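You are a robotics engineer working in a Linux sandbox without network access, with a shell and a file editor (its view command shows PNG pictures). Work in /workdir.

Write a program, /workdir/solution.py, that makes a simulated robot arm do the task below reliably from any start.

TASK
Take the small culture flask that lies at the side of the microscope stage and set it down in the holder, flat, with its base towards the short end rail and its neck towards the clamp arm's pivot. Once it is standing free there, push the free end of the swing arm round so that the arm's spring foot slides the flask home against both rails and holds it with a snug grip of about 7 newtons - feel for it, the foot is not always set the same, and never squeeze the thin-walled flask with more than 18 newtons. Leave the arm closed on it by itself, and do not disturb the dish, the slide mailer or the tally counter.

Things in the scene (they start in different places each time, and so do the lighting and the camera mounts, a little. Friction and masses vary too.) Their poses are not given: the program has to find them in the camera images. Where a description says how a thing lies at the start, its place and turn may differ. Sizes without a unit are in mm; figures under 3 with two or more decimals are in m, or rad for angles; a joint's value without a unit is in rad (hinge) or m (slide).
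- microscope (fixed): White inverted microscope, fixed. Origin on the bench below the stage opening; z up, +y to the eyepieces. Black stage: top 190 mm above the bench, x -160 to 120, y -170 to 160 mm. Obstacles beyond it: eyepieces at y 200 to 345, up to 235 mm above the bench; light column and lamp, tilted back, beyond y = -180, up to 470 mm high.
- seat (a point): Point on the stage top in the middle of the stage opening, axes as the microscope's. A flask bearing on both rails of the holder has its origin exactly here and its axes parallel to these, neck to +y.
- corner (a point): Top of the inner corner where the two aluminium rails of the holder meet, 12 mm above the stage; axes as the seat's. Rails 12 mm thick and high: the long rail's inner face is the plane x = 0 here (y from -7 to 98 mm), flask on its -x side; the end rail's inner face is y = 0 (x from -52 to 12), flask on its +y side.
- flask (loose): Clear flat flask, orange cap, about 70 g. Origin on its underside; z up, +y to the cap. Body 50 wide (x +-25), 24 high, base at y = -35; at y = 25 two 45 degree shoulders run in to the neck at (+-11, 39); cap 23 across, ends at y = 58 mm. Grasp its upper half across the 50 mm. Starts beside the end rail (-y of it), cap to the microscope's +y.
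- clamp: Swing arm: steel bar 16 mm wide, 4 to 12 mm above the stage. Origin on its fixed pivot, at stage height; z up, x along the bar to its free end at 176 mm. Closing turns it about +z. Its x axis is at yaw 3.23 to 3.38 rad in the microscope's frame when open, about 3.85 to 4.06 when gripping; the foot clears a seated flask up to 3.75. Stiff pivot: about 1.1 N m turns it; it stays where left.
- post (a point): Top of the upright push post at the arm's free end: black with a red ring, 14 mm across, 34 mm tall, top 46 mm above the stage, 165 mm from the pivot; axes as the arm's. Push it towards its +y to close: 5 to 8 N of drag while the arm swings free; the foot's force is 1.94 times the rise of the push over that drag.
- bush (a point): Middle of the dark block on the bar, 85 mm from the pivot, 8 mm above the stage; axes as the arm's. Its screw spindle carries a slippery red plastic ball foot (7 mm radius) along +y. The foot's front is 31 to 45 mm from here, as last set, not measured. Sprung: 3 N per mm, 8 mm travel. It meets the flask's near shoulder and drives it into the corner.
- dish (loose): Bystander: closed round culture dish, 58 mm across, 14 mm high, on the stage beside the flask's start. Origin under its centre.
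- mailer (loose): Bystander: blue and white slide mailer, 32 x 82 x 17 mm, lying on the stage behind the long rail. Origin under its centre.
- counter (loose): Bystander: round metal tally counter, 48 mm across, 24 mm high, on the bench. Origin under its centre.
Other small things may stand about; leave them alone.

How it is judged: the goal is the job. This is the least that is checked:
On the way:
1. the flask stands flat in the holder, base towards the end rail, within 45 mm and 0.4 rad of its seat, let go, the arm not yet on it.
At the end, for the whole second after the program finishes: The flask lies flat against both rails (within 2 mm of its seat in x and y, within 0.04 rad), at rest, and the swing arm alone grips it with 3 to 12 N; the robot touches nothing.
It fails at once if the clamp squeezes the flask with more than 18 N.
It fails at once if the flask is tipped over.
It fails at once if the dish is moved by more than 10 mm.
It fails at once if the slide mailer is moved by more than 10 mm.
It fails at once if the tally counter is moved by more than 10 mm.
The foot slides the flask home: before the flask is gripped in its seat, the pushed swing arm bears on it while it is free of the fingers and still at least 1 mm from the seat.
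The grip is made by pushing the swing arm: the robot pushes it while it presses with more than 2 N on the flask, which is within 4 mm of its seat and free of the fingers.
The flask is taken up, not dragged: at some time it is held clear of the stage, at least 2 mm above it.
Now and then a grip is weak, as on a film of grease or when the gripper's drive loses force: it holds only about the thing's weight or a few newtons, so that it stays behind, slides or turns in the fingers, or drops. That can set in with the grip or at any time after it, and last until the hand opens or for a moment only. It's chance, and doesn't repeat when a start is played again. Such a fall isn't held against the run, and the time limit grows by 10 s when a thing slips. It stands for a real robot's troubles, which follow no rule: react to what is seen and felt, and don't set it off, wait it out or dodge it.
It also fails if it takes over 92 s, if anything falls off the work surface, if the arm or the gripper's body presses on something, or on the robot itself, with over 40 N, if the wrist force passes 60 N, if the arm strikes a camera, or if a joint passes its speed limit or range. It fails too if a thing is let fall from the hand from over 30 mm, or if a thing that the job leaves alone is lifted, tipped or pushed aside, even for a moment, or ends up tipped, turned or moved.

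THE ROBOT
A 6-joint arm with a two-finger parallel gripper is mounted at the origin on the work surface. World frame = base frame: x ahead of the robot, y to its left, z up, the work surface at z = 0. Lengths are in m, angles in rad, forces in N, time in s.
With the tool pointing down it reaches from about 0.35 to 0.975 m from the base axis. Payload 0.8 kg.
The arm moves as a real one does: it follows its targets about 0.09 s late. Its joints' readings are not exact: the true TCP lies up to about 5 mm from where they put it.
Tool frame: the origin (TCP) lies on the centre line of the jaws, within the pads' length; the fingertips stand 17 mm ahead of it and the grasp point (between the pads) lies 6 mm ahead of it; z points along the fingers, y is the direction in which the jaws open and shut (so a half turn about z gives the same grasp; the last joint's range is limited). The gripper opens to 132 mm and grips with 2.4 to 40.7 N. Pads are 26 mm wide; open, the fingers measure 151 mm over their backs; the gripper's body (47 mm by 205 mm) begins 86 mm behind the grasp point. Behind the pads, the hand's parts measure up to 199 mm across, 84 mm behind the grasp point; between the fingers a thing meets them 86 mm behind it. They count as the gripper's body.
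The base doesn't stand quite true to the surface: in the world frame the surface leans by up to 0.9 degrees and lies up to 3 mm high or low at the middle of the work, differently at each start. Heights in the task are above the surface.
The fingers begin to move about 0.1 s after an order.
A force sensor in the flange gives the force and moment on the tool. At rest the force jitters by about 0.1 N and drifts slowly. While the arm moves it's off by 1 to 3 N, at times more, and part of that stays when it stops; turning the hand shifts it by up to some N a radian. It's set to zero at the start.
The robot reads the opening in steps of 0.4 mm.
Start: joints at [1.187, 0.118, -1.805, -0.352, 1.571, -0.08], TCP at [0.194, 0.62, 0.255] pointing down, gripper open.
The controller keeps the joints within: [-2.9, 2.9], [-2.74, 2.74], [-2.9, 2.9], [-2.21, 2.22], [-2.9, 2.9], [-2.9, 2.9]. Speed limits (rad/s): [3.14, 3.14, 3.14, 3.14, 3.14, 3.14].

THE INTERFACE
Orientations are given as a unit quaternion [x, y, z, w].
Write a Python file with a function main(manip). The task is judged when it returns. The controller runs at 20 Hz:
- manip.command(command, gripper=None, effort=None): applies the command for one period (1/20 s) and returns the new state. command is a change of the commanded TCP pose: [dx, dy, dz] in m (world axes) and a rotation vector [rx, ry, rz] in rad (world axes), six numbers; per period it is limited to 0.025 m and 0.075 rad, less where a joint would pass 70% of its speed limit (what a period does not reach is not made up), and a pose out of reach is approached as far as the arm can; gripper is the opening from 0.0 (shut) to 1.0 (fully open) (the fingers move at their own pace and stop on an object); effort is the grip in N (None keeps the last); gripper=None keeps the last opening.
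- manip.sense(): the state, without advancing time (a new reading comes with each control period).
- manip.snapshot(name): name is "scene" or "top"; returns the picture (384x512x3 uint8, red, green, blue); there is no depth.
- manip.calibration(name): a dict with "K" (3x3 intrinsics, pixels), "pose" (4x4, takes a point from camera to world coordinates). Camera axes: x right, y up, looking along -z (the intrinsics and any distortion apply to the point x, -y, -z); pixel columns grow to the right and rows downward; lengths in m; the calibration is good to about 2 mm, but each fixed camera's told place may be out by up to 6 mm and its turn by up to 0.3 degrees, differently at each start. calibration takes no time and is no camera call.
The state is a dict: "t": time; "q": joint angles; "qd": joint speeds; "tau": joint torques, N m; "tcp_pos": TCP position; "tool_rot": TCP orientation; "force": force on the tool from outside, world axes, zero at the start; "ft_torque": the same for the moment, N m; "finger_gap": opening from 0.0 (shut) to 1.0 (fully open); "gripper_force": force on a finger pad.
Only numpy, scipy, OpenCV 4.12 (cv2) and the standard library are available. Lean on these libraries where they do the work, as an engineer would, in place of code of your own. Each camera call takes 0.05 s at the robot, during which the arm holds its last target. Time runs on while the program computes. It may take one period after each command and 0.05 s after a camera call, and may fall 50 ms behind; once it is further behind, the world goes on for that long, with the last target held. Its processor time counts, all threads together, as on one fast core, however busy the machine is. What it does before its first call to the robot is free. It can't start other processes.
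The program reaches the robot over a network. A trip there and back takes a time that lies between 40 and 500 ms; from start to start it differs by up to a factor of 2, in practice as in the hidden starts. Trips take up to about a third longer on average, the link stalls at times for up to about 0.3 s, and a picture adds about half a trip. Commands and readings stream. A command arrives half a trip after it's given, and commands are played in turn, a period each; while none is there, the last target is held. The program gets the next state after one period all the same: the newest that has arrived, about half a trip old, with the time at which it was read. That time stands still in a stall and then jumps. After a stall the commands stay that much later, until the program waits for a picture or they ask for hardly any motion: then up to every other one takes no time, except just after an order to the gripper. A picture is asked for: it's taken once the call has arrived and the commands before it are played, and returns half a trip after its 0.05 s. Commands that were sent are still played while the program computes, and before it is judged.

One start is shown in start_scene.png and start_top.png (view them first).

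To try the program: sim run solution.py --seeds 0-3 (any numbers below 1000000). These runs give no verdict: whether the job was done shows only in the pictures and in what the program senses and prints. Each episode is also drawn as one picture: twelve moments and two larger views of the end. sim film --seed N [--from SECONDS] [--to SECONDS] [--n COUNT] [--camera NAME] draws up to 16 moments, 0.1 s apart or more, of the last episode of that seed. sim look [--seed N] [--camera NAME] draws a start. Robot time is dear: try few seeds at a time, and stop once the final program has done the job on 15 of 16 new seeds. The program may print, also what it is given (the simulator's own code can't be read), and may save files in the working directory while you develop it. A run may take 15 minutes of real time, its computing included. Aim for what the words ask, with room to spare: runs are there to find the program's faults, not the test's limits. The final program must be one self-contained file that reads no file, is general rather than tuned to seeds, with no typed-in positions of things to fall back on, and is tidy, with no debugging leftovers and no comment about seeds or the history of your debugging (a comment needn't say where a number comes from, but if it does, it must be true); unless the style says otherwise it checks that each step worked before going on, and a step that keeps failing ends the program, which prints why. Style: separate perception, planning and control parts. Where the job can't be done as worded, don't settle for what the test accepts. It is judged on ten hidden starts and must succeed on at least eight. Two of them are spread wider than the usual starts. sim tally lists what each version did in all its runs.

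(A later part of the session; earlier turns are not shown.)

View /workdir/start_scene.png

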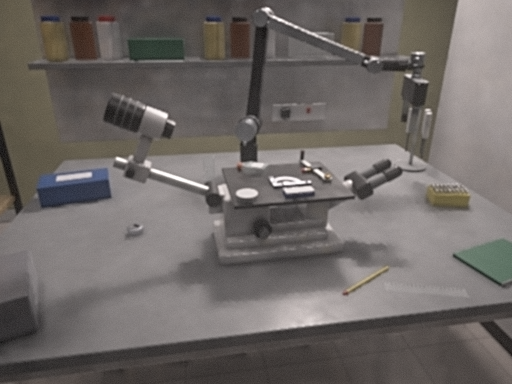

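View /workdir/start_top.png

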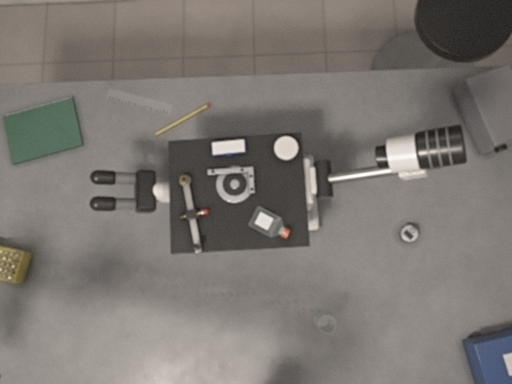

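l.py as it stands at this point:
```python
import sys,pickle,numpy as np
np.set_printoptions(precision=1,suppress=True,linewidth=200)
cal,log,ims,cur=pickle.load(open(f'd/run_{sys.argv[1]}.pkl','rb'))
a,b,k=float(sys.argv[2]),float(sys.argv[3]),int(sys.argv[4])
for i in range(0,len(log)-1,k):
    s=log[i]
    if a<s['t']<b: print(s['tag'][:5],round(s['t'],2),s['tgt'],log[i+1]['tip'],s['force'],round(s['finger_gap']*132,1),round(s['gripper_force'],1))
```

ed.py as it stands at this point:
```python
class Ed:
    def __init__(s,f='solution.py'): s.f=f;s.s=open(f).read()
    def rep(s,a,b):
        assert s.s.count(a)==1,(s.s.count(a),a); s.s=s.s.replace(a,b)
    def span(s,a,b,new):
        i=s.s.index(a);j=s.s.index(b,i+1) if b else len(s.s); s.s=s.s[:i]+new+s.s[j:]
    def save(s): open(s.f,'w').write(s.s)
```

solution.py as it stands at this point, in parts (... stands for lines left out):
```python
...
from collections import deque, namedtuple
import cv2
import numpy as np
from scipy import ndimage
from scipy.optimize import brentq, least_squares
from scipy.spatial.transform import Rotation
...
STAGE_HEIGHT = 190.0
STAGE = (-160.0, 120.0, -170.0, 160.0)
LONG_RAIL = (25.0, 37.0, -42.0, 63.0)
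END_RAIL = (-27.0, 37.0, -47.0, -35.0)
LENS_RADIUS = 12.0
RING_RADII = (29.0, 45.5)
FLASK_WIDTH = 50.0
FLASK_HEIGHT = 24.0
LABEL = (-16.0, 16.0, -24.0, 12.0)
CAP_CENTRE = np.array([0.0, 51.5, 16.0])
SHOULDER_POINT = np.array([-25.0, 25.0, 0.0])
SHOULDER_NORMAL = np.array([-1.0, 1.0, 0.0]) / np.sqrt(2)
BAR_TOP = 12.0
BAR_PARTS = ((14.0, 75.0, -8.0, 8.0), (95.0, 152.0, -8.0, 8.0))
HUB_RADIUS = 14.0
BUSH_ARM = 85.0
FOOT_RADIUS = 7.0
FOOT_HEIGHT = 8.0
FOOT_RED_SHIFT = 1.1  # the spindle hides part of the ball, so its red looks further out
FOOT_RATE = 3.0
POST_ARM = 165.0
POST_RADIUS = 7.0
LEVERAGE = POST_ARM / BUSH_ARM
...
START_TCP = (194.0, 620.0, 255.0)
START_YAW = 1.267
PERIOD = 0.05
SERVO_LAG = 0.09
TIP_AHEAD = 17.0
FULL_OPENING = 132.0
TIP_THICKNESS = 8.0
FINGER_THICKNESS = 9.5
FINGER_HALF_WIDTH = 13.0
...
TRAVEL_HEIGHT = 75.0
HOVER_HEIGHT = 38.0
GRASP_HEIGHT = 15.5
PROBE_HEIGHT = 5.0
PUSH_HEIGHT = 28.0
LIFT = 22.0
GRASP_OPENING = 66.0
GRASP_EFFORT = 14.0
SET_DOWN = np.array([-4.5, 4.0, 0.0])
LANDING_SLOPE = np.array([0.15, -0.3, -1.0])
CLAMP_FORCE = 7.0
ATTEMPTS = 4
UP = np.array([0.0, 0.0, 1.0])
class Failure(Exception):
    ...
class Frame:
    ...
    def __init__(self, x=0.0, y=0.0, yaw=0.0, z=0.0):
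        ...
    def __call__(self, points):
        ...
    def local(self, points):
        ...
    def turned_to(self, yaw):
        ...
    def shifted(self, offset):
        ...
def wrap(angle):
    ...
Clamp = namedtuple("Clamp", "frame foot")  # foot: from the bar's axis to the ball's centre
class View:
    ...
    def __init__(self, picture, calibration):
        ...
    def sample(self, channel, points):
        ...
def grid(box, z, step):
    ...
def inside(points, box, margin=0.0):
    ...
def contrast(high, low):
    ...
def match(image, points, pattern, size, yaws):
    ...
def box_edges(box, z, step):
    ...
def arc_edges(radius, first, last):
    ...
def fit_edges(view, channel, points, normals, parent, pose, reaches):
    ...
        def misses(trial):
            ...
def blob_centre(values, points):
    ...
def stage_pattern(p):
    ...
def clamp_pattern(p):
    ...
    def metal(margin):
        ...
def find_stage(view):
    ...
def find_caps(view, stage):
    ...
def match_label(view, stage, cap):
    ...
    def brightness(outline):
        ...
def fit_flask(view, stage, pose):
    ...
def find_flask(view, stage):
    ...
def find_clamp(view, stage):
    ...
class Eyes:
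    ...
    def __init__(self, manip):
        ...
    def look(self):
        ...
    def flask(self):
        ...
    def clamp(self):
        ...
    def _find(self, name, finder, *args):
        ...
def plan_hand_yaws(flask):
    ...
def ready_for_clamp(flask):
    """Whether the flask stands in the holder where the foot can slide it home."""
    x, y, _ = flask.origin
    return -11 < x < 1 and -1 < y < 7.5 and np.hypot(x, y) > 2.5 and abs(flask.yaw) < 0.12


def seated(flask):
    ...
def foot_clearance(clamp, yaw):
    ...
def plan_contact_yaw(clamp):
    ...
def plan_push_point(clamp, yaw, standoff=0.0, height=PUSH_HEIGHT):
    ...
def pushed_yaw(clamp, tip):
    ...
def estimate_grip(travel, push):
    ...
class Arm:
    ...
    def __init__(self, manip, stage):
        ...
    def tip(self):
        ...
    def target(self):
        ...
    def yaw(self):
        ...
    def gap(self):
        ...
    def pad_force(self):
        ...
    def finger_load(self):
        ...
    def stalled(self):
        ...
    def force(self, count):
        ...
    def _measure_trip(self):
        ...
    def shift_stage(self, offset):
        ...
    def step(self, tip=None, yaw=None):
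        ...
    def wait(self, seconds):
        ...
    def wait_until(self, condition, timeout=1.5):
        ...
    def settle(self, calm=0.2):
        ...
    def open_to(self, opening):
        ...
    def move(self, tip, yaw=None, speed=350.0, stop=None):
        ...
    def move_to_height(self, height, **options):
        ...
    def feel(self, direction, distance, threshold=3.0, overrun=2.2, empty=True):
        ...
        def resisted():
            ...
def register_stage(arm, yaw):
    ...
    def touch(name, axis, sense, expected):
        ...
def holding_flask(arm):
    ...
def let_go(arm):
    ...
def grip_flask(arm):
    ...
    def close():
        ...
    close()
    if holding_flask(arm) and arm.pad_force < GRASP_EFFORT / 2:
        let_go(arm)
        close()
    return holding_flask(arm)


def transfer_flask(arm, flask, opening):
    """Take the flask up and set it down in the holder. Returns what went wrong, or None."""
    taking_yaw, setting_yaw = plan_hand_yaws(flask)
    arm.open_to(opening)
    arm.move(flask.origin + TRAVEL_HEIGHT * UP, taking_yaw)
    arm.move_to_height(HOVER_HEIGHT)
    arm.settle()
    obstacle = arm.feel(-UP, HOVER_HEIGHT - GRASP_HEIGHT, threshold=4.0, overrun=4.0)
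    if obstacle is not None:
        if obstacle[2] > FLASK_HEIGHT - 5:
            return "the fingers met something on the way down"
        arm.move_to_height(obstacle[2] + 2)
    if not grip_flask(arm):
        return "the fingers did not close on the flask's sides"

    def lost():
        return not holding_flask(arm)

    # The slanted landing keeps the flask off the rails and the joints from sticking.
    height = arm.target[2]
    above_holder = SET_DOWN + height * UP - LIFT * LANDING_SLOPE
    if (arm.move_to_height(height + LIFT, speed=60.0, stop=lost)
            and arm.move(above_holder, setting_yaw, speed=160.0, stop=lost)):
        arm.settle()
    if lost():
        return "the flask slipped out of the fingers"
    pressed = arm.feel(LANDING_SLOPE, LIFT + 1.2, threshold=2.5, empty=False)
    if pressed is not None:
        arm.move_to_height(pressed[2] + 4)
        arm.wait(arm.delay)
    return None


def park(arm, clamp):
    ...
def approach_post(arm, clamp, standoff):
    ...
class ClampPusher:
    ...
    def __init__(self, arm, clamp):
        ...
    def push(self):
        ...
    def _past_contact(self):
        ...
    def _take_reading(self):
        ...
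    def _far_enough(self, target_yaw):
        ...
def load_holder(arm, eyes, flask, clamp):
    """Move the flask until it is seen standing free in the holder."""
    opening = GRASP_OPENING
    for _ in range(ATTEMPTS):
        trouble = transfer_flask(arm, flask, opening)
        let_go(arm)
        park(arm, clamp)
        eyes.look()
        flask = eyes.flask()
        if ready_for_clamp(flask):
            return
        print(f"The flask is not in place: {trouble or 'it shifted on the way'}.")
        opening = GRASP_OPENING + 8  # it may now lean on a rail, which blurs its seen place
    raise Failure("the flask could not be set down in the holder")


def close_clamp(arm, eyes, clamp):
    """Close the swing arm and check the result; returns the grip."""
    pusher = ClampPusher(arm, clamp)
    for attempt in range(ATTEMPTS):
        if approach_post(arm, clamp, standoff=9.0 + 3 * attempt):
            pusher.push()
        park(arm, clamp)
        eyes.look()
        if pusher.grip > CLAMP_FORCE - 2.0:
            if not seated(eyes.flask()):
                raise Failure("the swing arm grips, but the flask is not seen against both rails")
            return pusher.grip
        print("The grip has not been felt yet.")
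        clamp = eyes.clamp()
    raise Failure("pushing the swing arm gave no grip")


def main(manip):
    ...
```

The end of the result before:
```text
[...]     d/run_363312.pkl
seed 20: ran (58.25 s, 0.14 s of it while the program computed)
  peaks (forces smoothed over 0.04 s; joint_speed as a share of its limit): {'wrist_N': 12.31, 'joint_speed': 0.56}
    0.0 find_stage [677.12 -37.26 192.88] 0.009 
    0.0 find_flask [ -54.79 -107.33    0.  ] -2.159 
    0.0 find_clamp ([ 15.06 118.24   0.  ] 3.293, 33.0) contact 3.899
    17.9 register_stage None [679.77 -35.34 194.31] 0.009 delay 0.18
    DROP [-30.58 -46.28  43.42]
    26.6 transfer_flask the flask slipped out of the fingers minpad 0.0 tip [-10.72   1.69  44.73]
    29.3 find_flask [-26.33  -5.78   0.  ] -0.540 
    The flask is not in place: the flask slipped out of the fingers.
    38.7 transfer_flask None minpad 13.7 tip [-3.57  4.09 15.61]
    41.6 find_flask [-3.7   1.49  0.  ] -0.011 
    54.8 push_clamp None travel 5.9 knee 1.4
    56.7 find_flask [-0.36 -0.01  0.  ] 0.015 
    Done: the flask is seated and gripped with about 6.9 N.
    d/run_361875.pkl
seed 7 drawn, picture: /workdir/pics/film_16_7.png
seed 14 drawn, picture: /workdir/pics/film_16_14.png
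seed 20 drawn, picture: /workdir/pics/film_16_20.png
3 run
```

```bash
cd /workdir; python3 v.py 363312 361875; sim film --seed 14 --from 25.5 --to 41 --n 12; python3 l.py 363312 25.6 27.6 2; cat solution.py | sed -n '/^class Arm/,/^def holding/p'
```

View /workdir/z.png

View /workdir/pics/film_16_14.png

```text
picture: /workdir/pics/part_0_14.png
trans 25.7 [-15.1 -71.7  37.5] [-16.3 -92.8  38. ] [-0.1  1.9 -1. ] 50.0 13.9
trans 25.79 [-14.2 -61.2  37.5] [-16.1 -87.8  38. ] [-0.4  0.9 -0.8] 50.0 13.9
trans 25.89 [-13.2 -50.6  37.5] [-15.2 -76.6  38. ] [-0.2  0.6 -1.8] 50.0 13.9
trans 25.99 [-12.3 -40.2  37.5] [-14.6 -64.3  38. ] [-1.6  1.5 -1.9] 50.0 13.9
trans 26.1 [-11.4 -30.3  37.5] [-13.7 -54.5  39.1] [ 0.2 -0.  -0.2] 50.0 13.9
trans 26.19 [-10.6 -21.   37.5] [-13.  -45.8  40.3] [ 0.1  1.5 -0.6] 50.0 13.9
trans 26.3 [ -9.9 -12.5  37.5] [-12.  -34.6  41.1] [ 2.4  0.8 -1.3] 50.0 13.9
trans 26.4 [-9.2 -5.2 37.5] [-11.  -25.2  41.4] [0.5 2.2 0. ] 52.2 0.0
trans 26.49 [-8.7  0.9 37.5] [ -9.9 -17.2  42.3] [ 0.4  0.8 -0.1] 53.3 0.0
trans 26.59 [-8.2  5.6 37.5] [-9.4 -9.5 42. ] [1.4 2.4 1. ] 53.3 0.0
trans 26.69 [-8.   8.8 37.5] [-8.9 -3.  42. ] [ 0.6  1.5 -0.5] 53.3 0.0
trans 26.8 [-7.8 10.4 37.5] [-8.4  2.5 42. ] [-0.3  0.4 -0.9] 39.2 0.0
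let_g 26.9 [-7.8 10.4 37.5] [-8.2  6.2 41.9] [-0.1  0.3  0.7] 19.4 0.0
let_g 26.98 [-7.8 10.4 37.5] [-8.   7.9 41.9] [-0.4  0.7 -0.2] 5.6 0.0
let_g 27.1 [-7.8 10.4 37.5] [-7.6  9.1 40.9] [ 0.9  0.4 -0.3] 7.1 0.0
let_g 27.19 [-7.8 10.4 37.5] [-7.6  9.6 39.7] [0.9 0.6 0.2] 23.5 0.0
let_g 27.29 [-7.8 10.4 37.5] [-7.4 10.1 39.1] [ 1.4  1.3 -0. ] 44.0 0.0
park 27.4 [-7.8 10.4 38.4] [-7.4 10.5 38.4] [ 1.5  1.2 -0.9] 62.3 0.0
park 27.5 [-7.8 10.4 45.2] [-7.3 10.6 38.2] [1.5 1.7 0.3] 65.7 0.0
class Arm:
    """Moves the point between the fingertips, hand pointing down, in the stage's frame."""

    def __init__(self, manip, stage):
        self._manip = manip
        self._stage = stage
        self._forces = deque(maxlen=20)
        self._opening = FULL_OPENING
        self._state = manip.sense()
        self._stale = 0
        # The commanded pose cannot be read, so it is followed from the robot's start pose.
        self._position = np.array(START_TCP)
        self._rotation = Rotation.from_euler("xz", [np.pi, START_YAW])
        self.delay = self._measure_trip() + SERVO_LAG + PERIOD

    @property
    def tip(self):
        """Measured place of the fingertips."""
        ahead = Rotation.from_quat(self._state["tool_rot"]).apply(TIP_AHEAD * UP)
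        return self._stage.local(1000 * np.asarray(self._state["tcp_pos"]) + ahead)

    @property
    def target(self):
        """Commanded place of the fingertips."""
        return self._stage.local(self._position - TIP_AHEAD * UP)

    @property
    def yaw(self):
        """Commanded yaw of the hand."""
        x, y, _ = self._rotation.apply([1, 0, 0])
        return wrap(np.arctan2(y, x) - self._stage.yaw)

    @property
    def gap(self):
        return FULL_OPENING * self._state["finger_gap"]

    @property
    def pad_force(self):
        return self._state["gripper_force"]

    @property
    def finger_load(self):
        """Force on one finger of the empty hand; the pad reading is half of it."""
        return 2 * self.pad_force

    @property
    def stalled(self):
        """Whether readings have stopped coming."""
        return self._stale > 1

    def force(self, count):
        """Mean of the latest readings of the force on the hand."""
        return np.mean(list(self._forces)[-count:], axis=0) @ self._stage.axes

    def _measure_trip(self):
        """Round trip time of the link, from the time that pictures take."""
        times = []
        for _ in range(4):
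            self._manip.snapshot("top")
            self._state = self._manip.command(np.zeros(6))
            times.append(self._state["t"])
        return float(np.clip((np.median(np.diff(times)) - 2 * PERIOD) / 1.5, 0.04, 0.7))

    def shift_stage(self, offset):
        self._stage = self._stage.shifted(offset)

    def step(self, tip=None, yaw=None):
        """Spend one period, with a new target place and yaw if they are given."""
        shift, turn = np.zeros(3), np.zeros(3)
        if tip is not None:
            shift = self._stage(tip) + TIP_AHEAD * UP - self._position
        if yaw is not None:
            goal = Rotation.from_euler("xz", [np.pi, yaw + self._stage.yaw])
            turn = (goal * self._rotation.inv()).as_rotvec()
        self._position = self._position + shift
        self._rotation = Rotation.from_rotvec(turn) * self._rotation
        state = self._manip.command(np.r_[shift / 1000, turn], self._opening / FULL_OPENING,
                                    GRASP_EFFORT)
        self._stale = 0 if state["t"] > self._state["t"] else self._stale + 1
        if not self._stale:
            self._forces.append(np.array(state["force"], float))
        self._state = state

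    def wait(self, seconds):
        for _ in range(int(np.ceil(seconds / PERIOD))):
            self.step()

    def wait_until(self, condition, timeout=1.5):
        for _ in range(round(timeout / PERIOD)):
            if condition():
                return
            self.step()

    def settle(self, calm=0.2):
        """Wait until the fingertips have stood still for a while."""
        self.wait(self.delay)
        places = deque(maxlen=round(calm / PERIOD))
        for _ in range(40):
            self.step()
            if not self._stale:
                places.append(self.tip)
            if len(places) == places.maxlen and np.ptp(places, axis=0).max() < 0.2:
                return

    def open_to(self, opening):
        """Order a finger opening; it goes out with the next step."""
        self._opening = opening

    def move(self, tip, yaw=None, speed=350.0, stop=None):
        """Go smoothly in a straight line. Returns False if stop() cut the move short."""
        start, start_yaw = self.target, self.yaw
        shift = np.asarray(tip, float) - start
        turn = 0.0 if yaw is None else yaw - start_yaw
        distance = np.linalg.norm(shift)
        duration = max(np.pi / 2 * max(distance / speed, abs(turn) / 1.35),
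                       np.sqrt(distance / 150), 0.2)
        for phase in np.linspace(0, np.pi, int(np.ceil(duration / PERIOD)) + 1)[1:]:
            share = (1 - np.cos(phase)) / 2
            self.step(start + share * shift, start_yaw + share * turn)
            if stop is not None and stop():
                return False
        return True

    def move_to_height(self, height, **options):
        return self.move([*self.target[:2], height], **options)

    def feel(self, direction, distance, threshold=3.0, overrun=2.2, empty=True):
        """Creep along a direction until something resists; returns where, or None.

        The speed is such that the target runs on by about `overrun` before the touch is known.
        The empty hand feels with its fingers as well as with its wrist.
        """
        direction = np.asarray(direction, float)
        start, gone = self.target, 0.0
        free = deque([self.force(6) @ direction] * 24, maxlen=24)

        def resisted():
            return (np.median(free) - self.force(3) @ direction > threshold
                    or empty and self.finger_load > threshold / 2)

        while gone < distance:
            if not self.stalled:
                gone = min(distance, gone + overrun / self.delay * PERIOD)
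            self.step(start + gone * direction)
            free.append(self.force(1) @ direction)
            if resisted() or gone == distance:
                self.wait(self.delay + 0.05)
                if resisted():
                    return self.tip
        return None


def register_stage(arm, yaw):
    """Touch the stage and both rails from inside the holder to correct the stage's frame."""
    arm.open_to(0.0)
    arm.move_to_height(TRAVEL_HEIGHT + 25)
    arm.move([-2.0, 30.0, TRAVEL_HEIGHT + 10], yaw, speed=420.0)
    arm.move_to_height(18.0)
    at_long_rail = LONG_RAIL[0] - TIP_THICKNESS
    at_end_rail = END_RAIL[3] + FINGER_HALF_WIDTH

    def touch(name, axis, sense, expected):
        direction = np.eye(3)[axis]
        arm.settle()
        place = arm.feel(sense * direction, 42.0)
        if place is None:
            raise Failure(f"the {name} was not felt where it was seen")
        arm.shift_stage((place[axis] - expected) * direction)

    touch("stage", 2, -1, 0.0)
    arm.move_to_height(PROBE_HEIGHT + 1)
    arm.wait_until(lambda: arm.tip[2] > 2)
    touch("long rail", 0, 1, at_long_rail)
    arm.move([at_long_rail - 6, 30.0, PROBE_HEIGHT])
    arm.move([at_long_rail - 6, at_end_rail + 18, PROBE_HEIGHT], speed=80.0)
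    touch("end rail", 1, -1, at_end_rail)
    arm.move([at_long_rail - 8, at_end_rail + 12, PROBE_HEIGHT])
    arm.move_to_height(TRAVEL_HEIGHT)


def holding_flask(arm):
```

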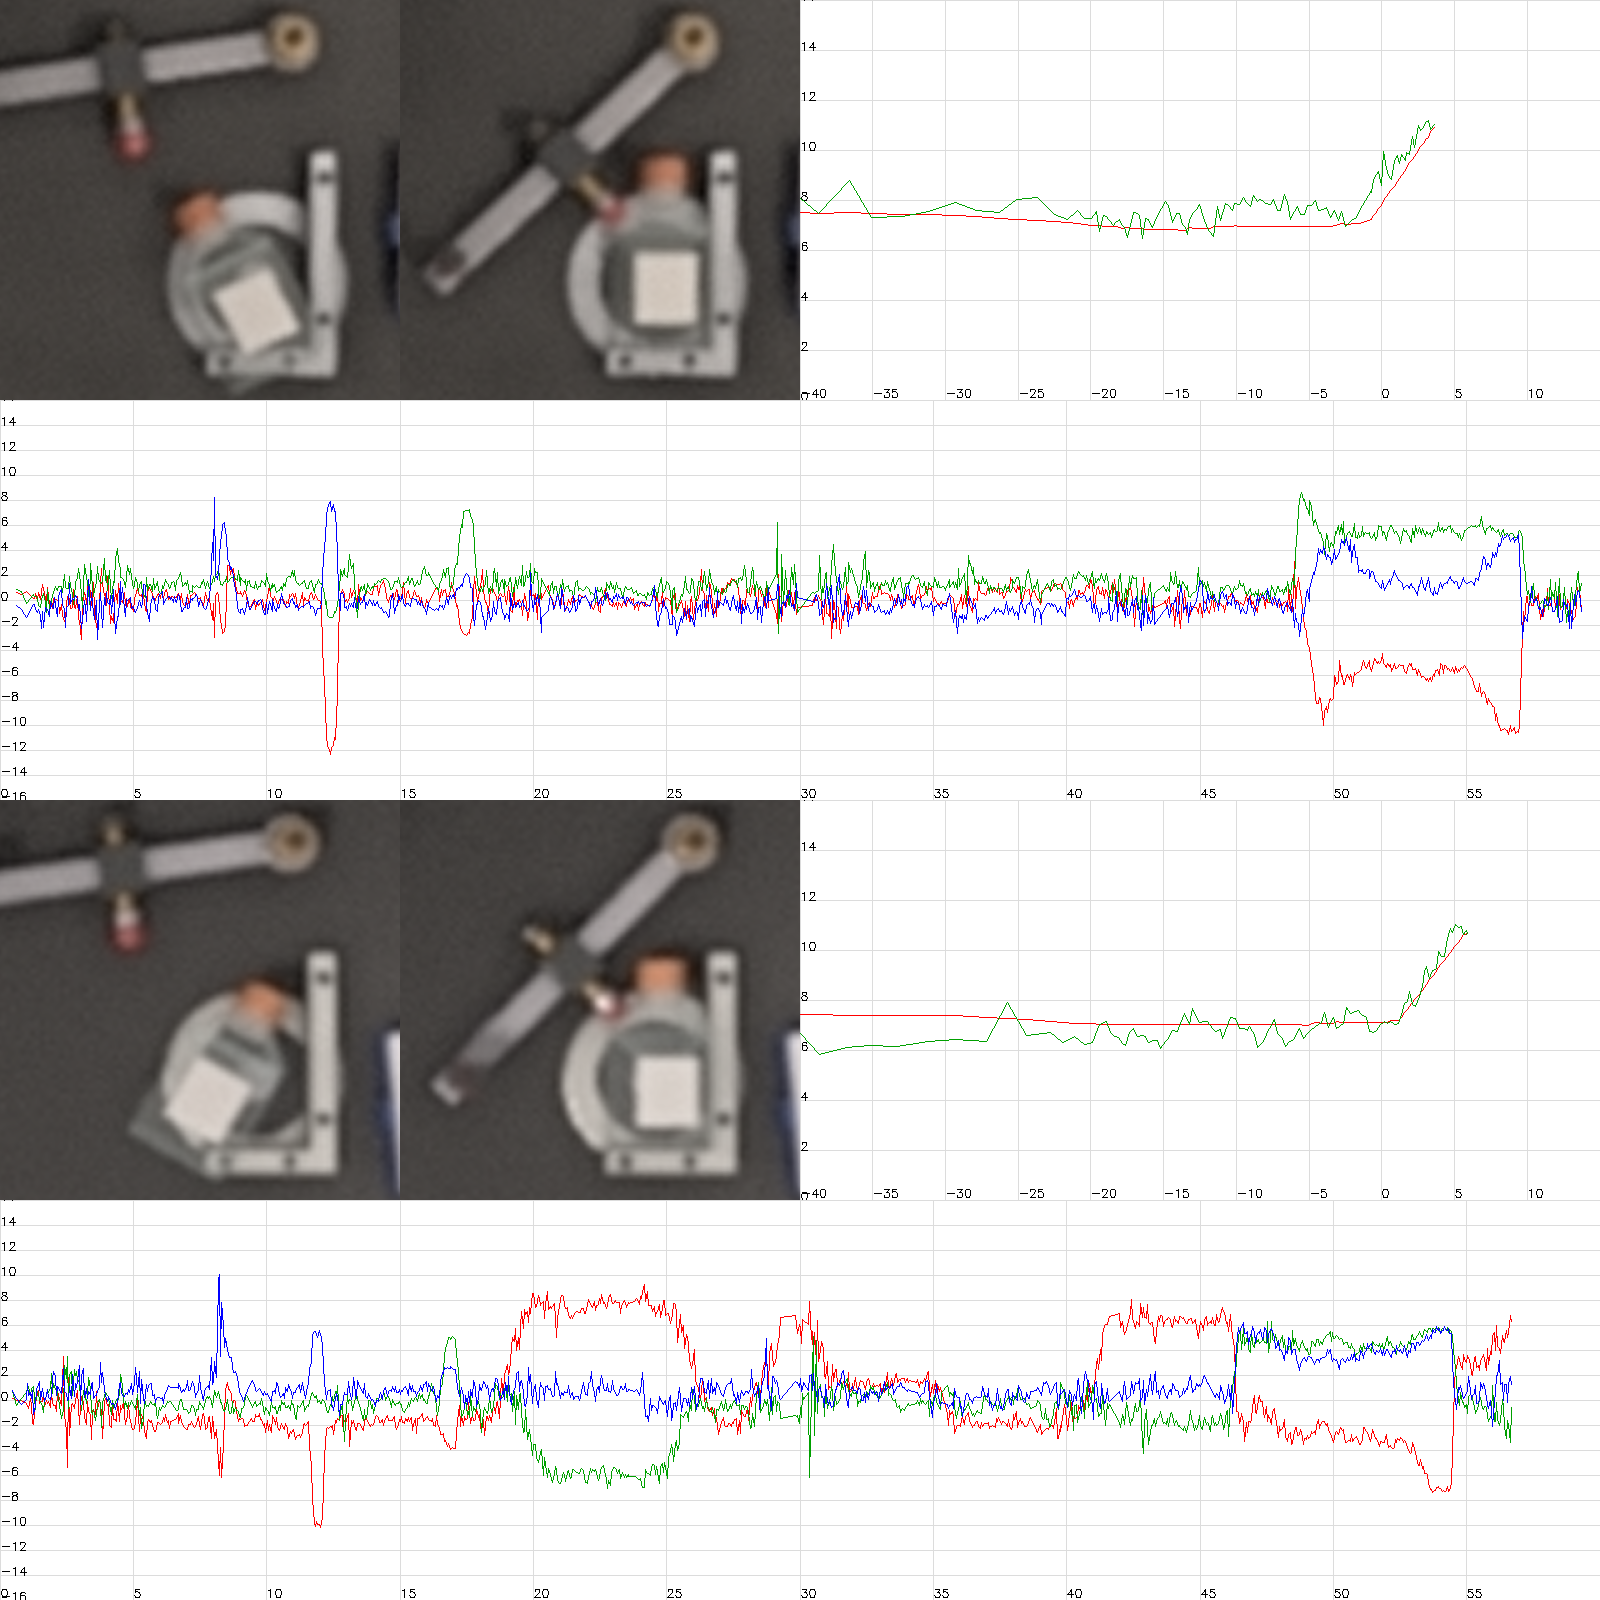

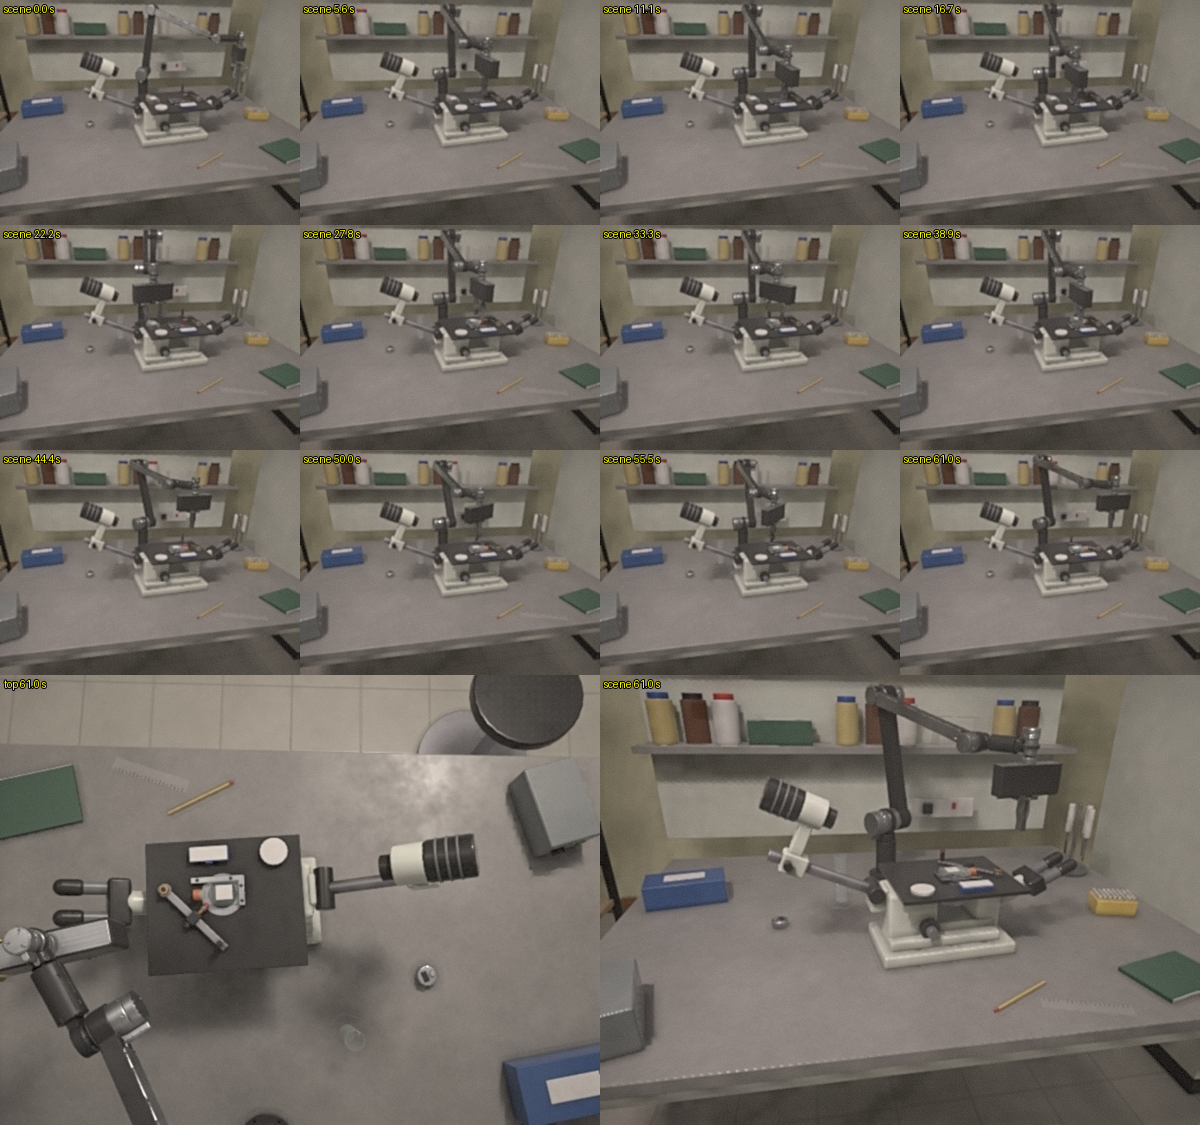

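```bash
cd /workdir; python3 - <<'E'
from ed import Ed
e=Ed()
e.rep("    return -11 < x < 1 and -1 < y < 7.5 and np.hypot(x, y) > 2.5 and abs(flask.yaw) < 0.12",
"""    foot_meets_shoulder = y + x / 2 < 6.5
    return (-11 < x < 1 and -1 < y < 10 and np.hypot(x, y) > 2.5 and abs(flask.yaw) < 0.12
            and foot_meets_shoulder)""")
e.span("        arm.settle()\n        place = arm.feel",'    touch("stage"','''        for _ in range(2):
            arm.settle()
            place = arm.feel(sense * direction, 24 + sense * (expected - arm.target[axis]))
            if place is not None and arm.wait_until(lambda: arm.finger_load > 0.5, timeout=0.4):
                arm.shift_stage((place[axis] - expected) * direction)
                return
        raise Failure(f"the {name} was not felt where it was seen")

''')
e.span("    def wait_until","    def settle",'''    def wait_until(self, condition, timeout=1.5):
        """Hold still until the condition is met; returns whether it was."""
        for _ in range(round(timeout / PERIOD)):
            if condition():
                return True
            self.step()
        return condition()

''')
e.rep('''def transfer_flask(arm, flask, opening):
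    """Take the flask up and set it down in the holder. Returns what went wrong, or None."""''','''def transfer_flask(arm, flask, may_lean):
    """Take the flask up and set it down in the holder. Returns what went wrong, or None.

    A flask that may lean on a rail is seen less exactly, so it is given more room.
    """
    opening = GRASP_OPENING + (8.0 if may_lean else 0.0)
    set_down = SET_DOWN * (1.4 if may_lean else 1.0)''')
e.rep("above_holder = SET_DOWN +","above_holder = set_down +")
e.rep('''        arm.wait(arm.delay)
    return None''','''        arm.wait(arm.delay)
        if pressed[2] > height + 4:
            return "the flask landed high, turned in the fingers or on a rail"
    return "the flask slipped out of the fingers" if lost() else None''')
e.span("    opening = GRASP_OPENING\n","    raise Failure(\"the flask could",'''    for attempt in range(ATTEMPTS):
        trouble = transfer_flask(arm, flask, may_lean=attempt > 0)
        let_go(arm)
        park(arm, clamp)
        eyes.look()
        flask = eyes.flask()
        if trouble is None and ready_for_clamp(flask):
            return
        print(f"Setting down failed: {trouble or 'the flask is seen out of place'}.")
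''')
e.save()
E
python3 -m pyflakes solution.py 2>/dev/null; awk 'length>99' solution.py; sim run solution.py --seeds 1000-1007 | grep -v printed
```

```text
seed 1000: ran (51.73 s, 0.19 s of it while the program computed)
  peaks (forces smoothed over 0.04 s; joint_speed as a share of its limit): {'wrist_N': 17.24, 'joint_speed': 0.58}
    Done: the flask is seated and gripped with about 7.3 N.
seed 1001: ran (49.28 s, 0.25 s of it while the program computed)
  peaks (forces smoothed over 0.04 s; joint_speed as a share of its limit): {'wrist_N': 10.9, 'joint_speed': 0.51}
    Done: the flask is seated and gripped with about 7.3 N.
seed 1002: ran (48.47 s, 0.23 s of it while the program computed)
  peaks (forces smoothed over 0.04 s; joint_speed as a share of its limit): {'wrist_N': 12.11, 'joint_speed': 0.43}
    Done: the flask is seated and gripped with about 7.7 N.
seed 1003: ran (50.28 s, 0.21 s of it while the program computed)
  peaks (forces smoothed over 0.04 s; joint_speed as a share of its limit): {'wrist_N': 10.77, 'joint_speed': 0.56}
    Done: the flask is seated and gripped with about 6.1 N.
seed 1004: ran (48.88 s, 0.17 s of it while the program computed)
  peaks (forces smoothed over 0.04 s; joint_speed as a share of its limit): {'wrist_N': 11.38, 'joint_speed': 0.57}
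    Done: the flask is seated and gripped with about 7.4 N.
seed 1005: ran (50.76 s, 0.24 s of it while the program computed)
  peaks (forces smoothed over 0.04 s; joint_speed as a share of its limit): {'wrist_N': 13.11, 'joint_speed': 0.56}
    Done: the flask is seated and gripped with about 7.3 N.
seed 1006: ran (59.27 s, 0.23 s of it while the program computed)
  peaks (forces smoothed over 0.04 s; joint_speed as a share of its limit): {'wrist_N': 15.6, 'joint_speed': 0.57}
    Setting down failed: the flask slipped out of the fingers.
    Done: the flask is seated and gripped with about 7.1 N.
seed 1007: ran (49.83 s, 0.22 s of it while the program computed)
  peaks (forces smoothed over 0.04 s; joint_speed as a share of its limit): {'wrist_N': 13.8, 'joint_speed': 0.5}
    Done: the flask is seated and gripped with about 6.8 N.
seed 1000 drawn, picture: /workdir/pics/film_24_1000.png
seed 1001 drawn, picture: /workdir/pics/film_24_1001.png
seed 1002 drawn, picture: /workdir/pics/film_24_1002.png
seed 1003 drawn, picture: /workdir/pics/film_24_1003.png
seed 1004 drawn, picture: /workdir/pics/film_24_1004.png
seed 1005 drawn, picture: /workdir/pics/film_24_1005.png
seed 1006 drawn, picture: /workdir/pics/film_24_1006.png
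seed 1007 drawn, picture: /workdir/pics/film_24_1007.png
8 run
```

```bash
cd /workdir; sim run solution.py --seeds 1008-1015 | grep -v -e printed -e drawn; python3 - <<'E'
import cv2,glob,numpy as np
ims=[]
for s in range(1000,1016):
    m=cv2.resize(cv2.imread(glob.glob(f'pics/film_*_{s}.png')[0])[775:1025,130:430],None,fx=1.6,fy=1.6,interpolation=cv2.INTER_CUBIC);cv2.putText(m,str(s),(5,20),0,.7,(0,255,255),2);ims.append(m)
cv2.imwrite('z.png',np.vstack([np.hstack(ims[i:i+4]) for i in range(0,16,4)]))
E
sim tally
```

View /workdir/z.png

```text
seed 1008: ran (49.05 s, 0.19 s of it while the program computed)
  peaks (forces smoothed over 0.04 s; joint_speed as a share of its limit): {'wrist_N': 11.85, 'joint_speed': 0.49}
    Done: the flask is seated and gripped with about 7.3 N.
seed 1009: ran (49.06 s, 0.12 s of it while the program computed)
  peaks (forces smoothed over 0.04 s; joint_speed as a share of its limit): {'wrist_N': 12.06, 'joint_speed': 0.57}
    Done: the flask is seated and gripped with about 7.4 N.
seed 1010: ran (48.75 s, 0.27 s of it while the program computed)
  peaks (forces smoothed over 0.04 s; joint_speed as a share of its limit): {'wrist_N': 11.65, 'joint_speed': 0.56}
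    Done: the flask is seated and gripped with about 7.5 N.
seed 1011: ran (48.96 s, 0.19 s of it while the program computed)
  peaks (forces smoothed over 0.04 s; joint_speed as a share of its limit): {'wrist_N': 12.19, 'joint_speed': 0.5}
    Done: the flask is seated and gripped with about 7.6 N.
seed 1012: ran (47.73 s, 0.17 s of it while the program computed)
  peaks (forces smoothed over 0.04 s; joint_speed as a share of its limit): {'wrist_N': 11.48, 'joint_speed': 0.55}
    Done: the flask is seated and gripped with about 7.4 N.
seed 1013: ran (48.85 s, 0.19 s of it while the program computed)
  peaks (forces smoothed over 0.04 s; joint_speed as a share of its limit): {'wrist_N': 11.64, 'joint_speed': 0.58}
    Done: the flask is seated and gripped with about 7.4 N.
seed 1014: ran (61.56 s, 0.16 s of it while the program computed)
  peaks (forces smoothed over 0.04 s; joint_speed as a share of its limit): {'wrist_N': 11.51, 'joint_speed': 0.48}
    Setting down failed: the flask slipped out of the fingers.
    Done: the flask is seated and gripped with about 7.4 N.
seed 1015: ran (51.32 s, 0.27 s of it while the program computed)
  peaks (forces smoothed over 0.04 s; joint_speed as a share of its limit): {'wrist_N': 11.93, 'joint_speed': 0.58}
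    Done: the flask is seated and gripped with about 7.6 N.
8 run
version 1, probe.py: 1 runs, on seeds 0; peak wrist force 12 N, highest fall 0 mm, largest shift of a thing to be left alone 0 mm
version 2, dev.py: 2 runs, on seeds 0-1; peak wrist force 14 N, highest fall 0 mm, largest shift of a thing to be left alone 0 mm
version 3, dev.py: 3 runs, on seeds 0,2,13; peak wrist force 16 N, highest fall 0 mm, largest shift of a thing to be left alone 0 mm
version 4, dev2.py: 1 runs, on seeds 0; peak wrist force 18 N, highest fall 0 mm, largest shift of a thing to be left alone 0 mm
version 5, dev.py: 6 runs, on seeds 3,8,11,15,20,23; peak wrist force 16 N, highest fall 0 mm, largest shift of a thing to be left alone 0 mm
version 6, dev2.py: 3 runs, on seeds 7,14,20; peak wrist force 14 N, highest fall 8 mm, largest shift of a thing to be left alone 0 mm
version 7, solution.py as it stands: 16 runs, on seeds 1000-1015; peak wrist force 17 N, highest fall 3 mm, largest shift of a thing to be left alone 0 mm
```

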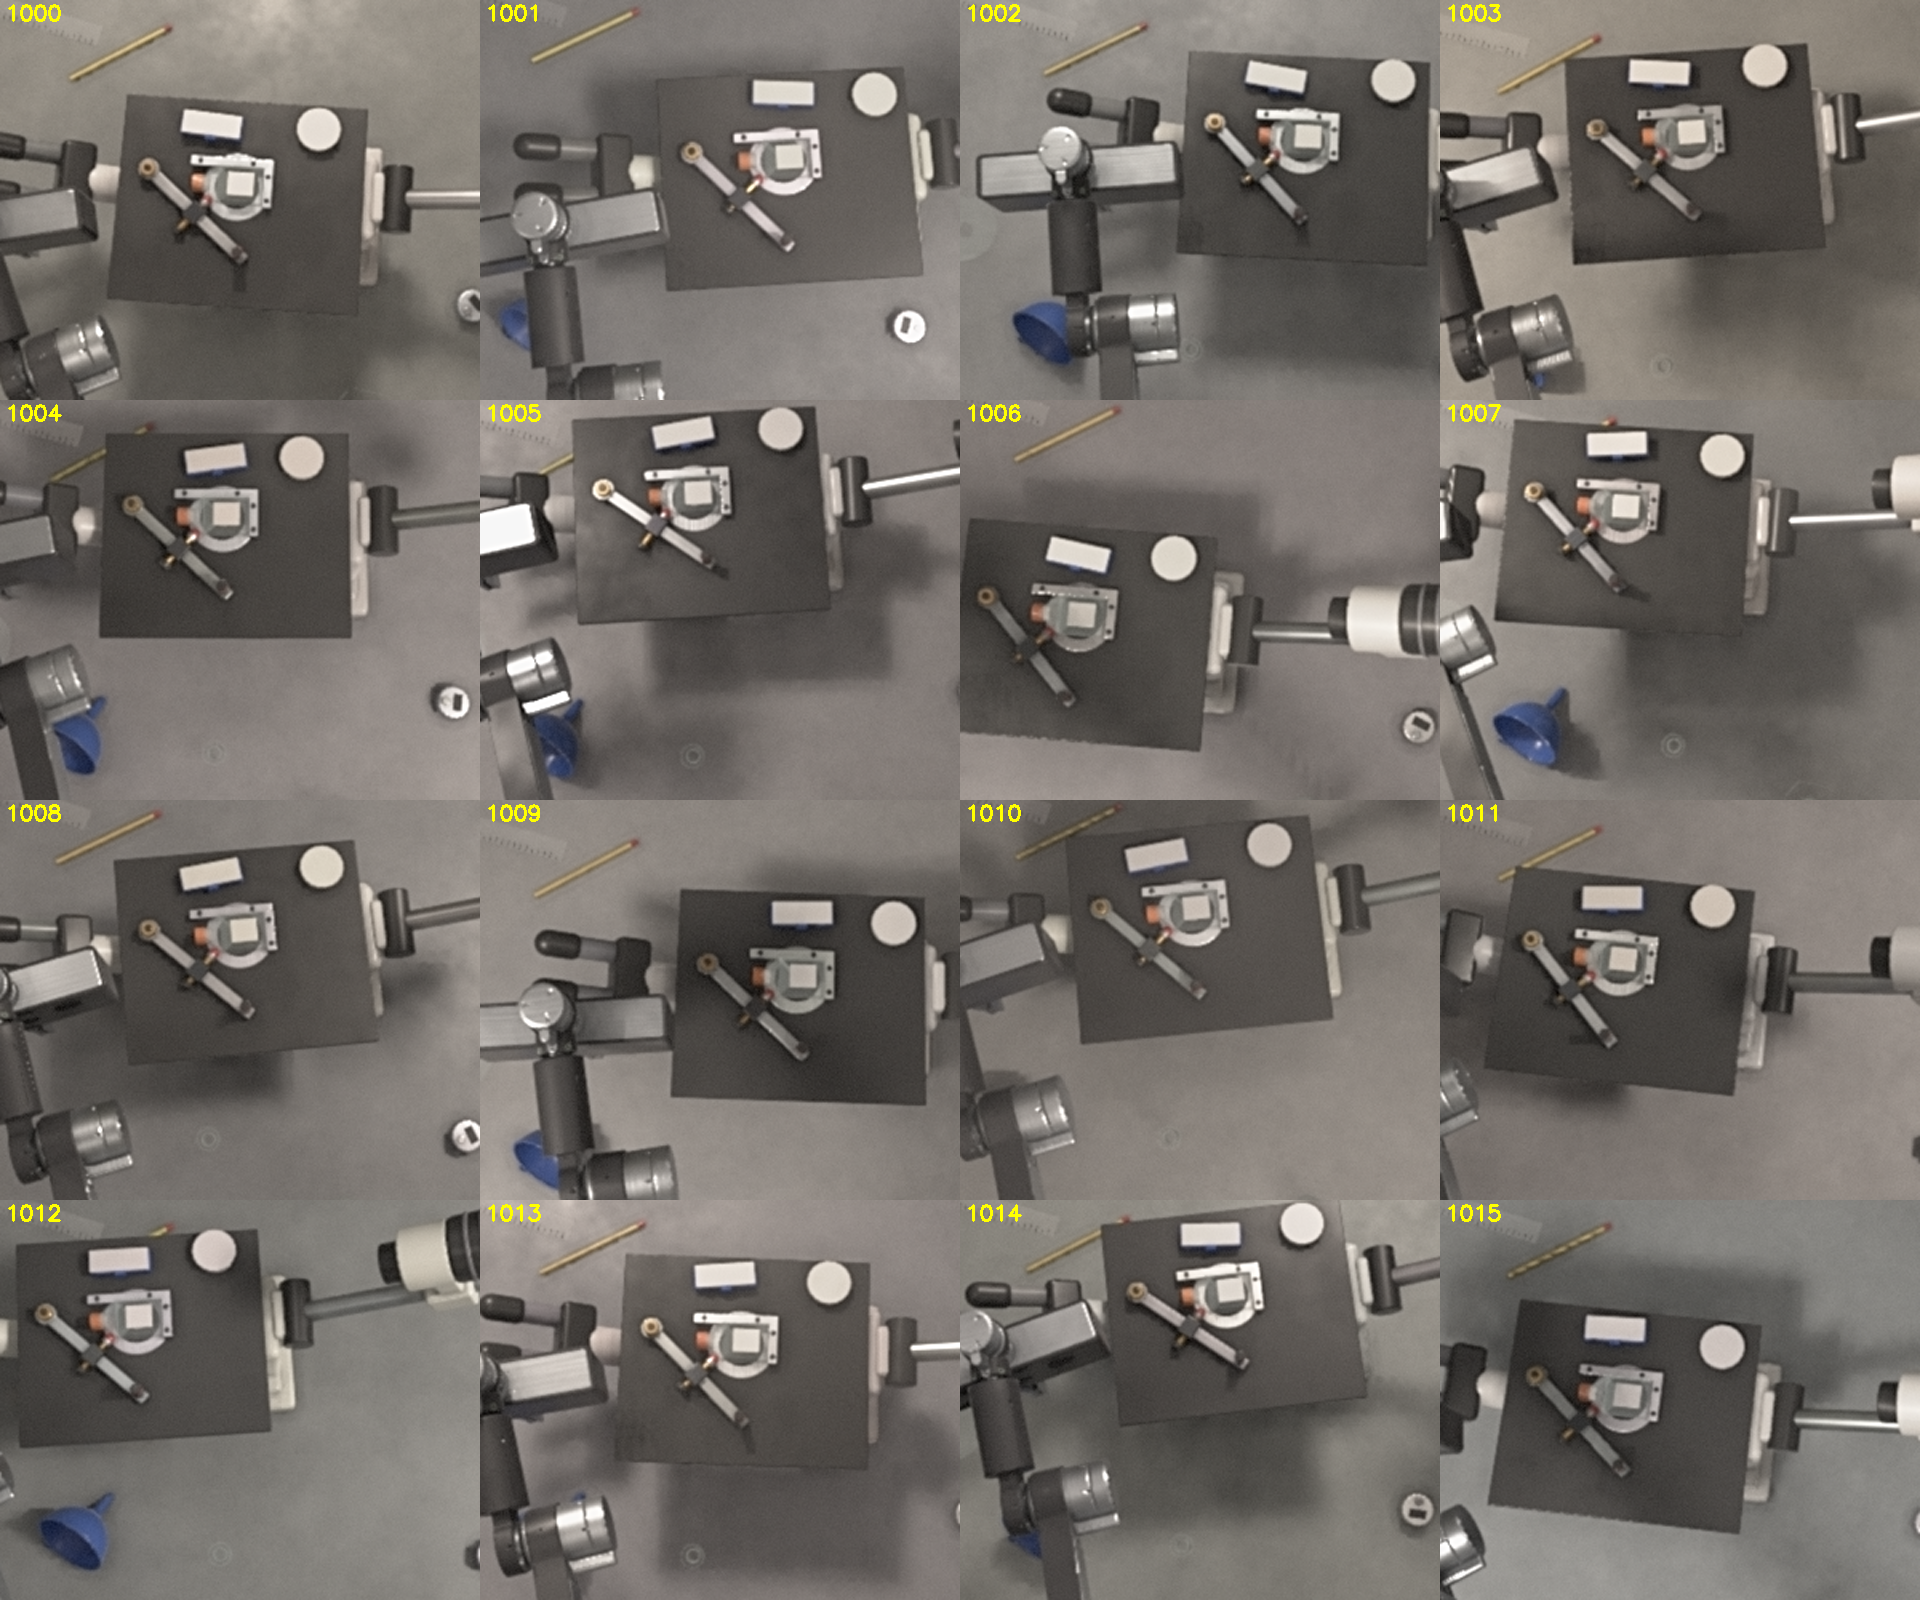

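```bash
cd /workdir; python3 - <<'E'
import re
s=open('solution.py').read()
names=set(re.findall(r'^([A-Z_]+) =',s,re.M))|set(re.findall(r'def (\w+)',s))
print('unused:',[n for n in names if len(re.findall(r'\b'+n+r'\b',s))<2], len(s.splitlines()),'lines')
E
grep -n -i -E "seed|debug|open\(|pickle|#" solution.py; mkdir -p devtools; mv a.py l.py v.py ed.py per.py probe.py tail.py dev.py dev2.py z.png z2.png d devtools/; ls
```

```text
unused: ['__call__', 'main'] 767 lines
18:# Shapes of the things. A box is (x min, x max, y min, y max) in the thing's own frame.
39:FOOT_RED_SHIFT = 1.1  # the spindle hides part of the ball, so its red looks further out
45:# The robot.
56:# How the job is done. Heights are those of the fingertips above the stage.
107:# ----------------------------------------------------------------------------- perception
109:Clamp = namedtuple("Clamp", "frame foot")  # foot: from the bar's axis to the ball's centre
346:# ------------------------------------------------------------------------------- planning
347:# All poses are in the stage's frame. The hand's yaw is square to the way its jaws move.
406:# -------------------------------------------------------------------------------- control
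418:        # The commanded pose cannot be read, so it is followed from the robot's start pose.
638:    # The slanted landing keeps the flask off the rails and the joints from sticking.
692:                # Under load the hand bears down; giving way keeps it from skidding on the post.
724:# -------------------------------------------------------------------------------- the job
devtools
pics
solution.py
start_scene.png
start_top.png
```

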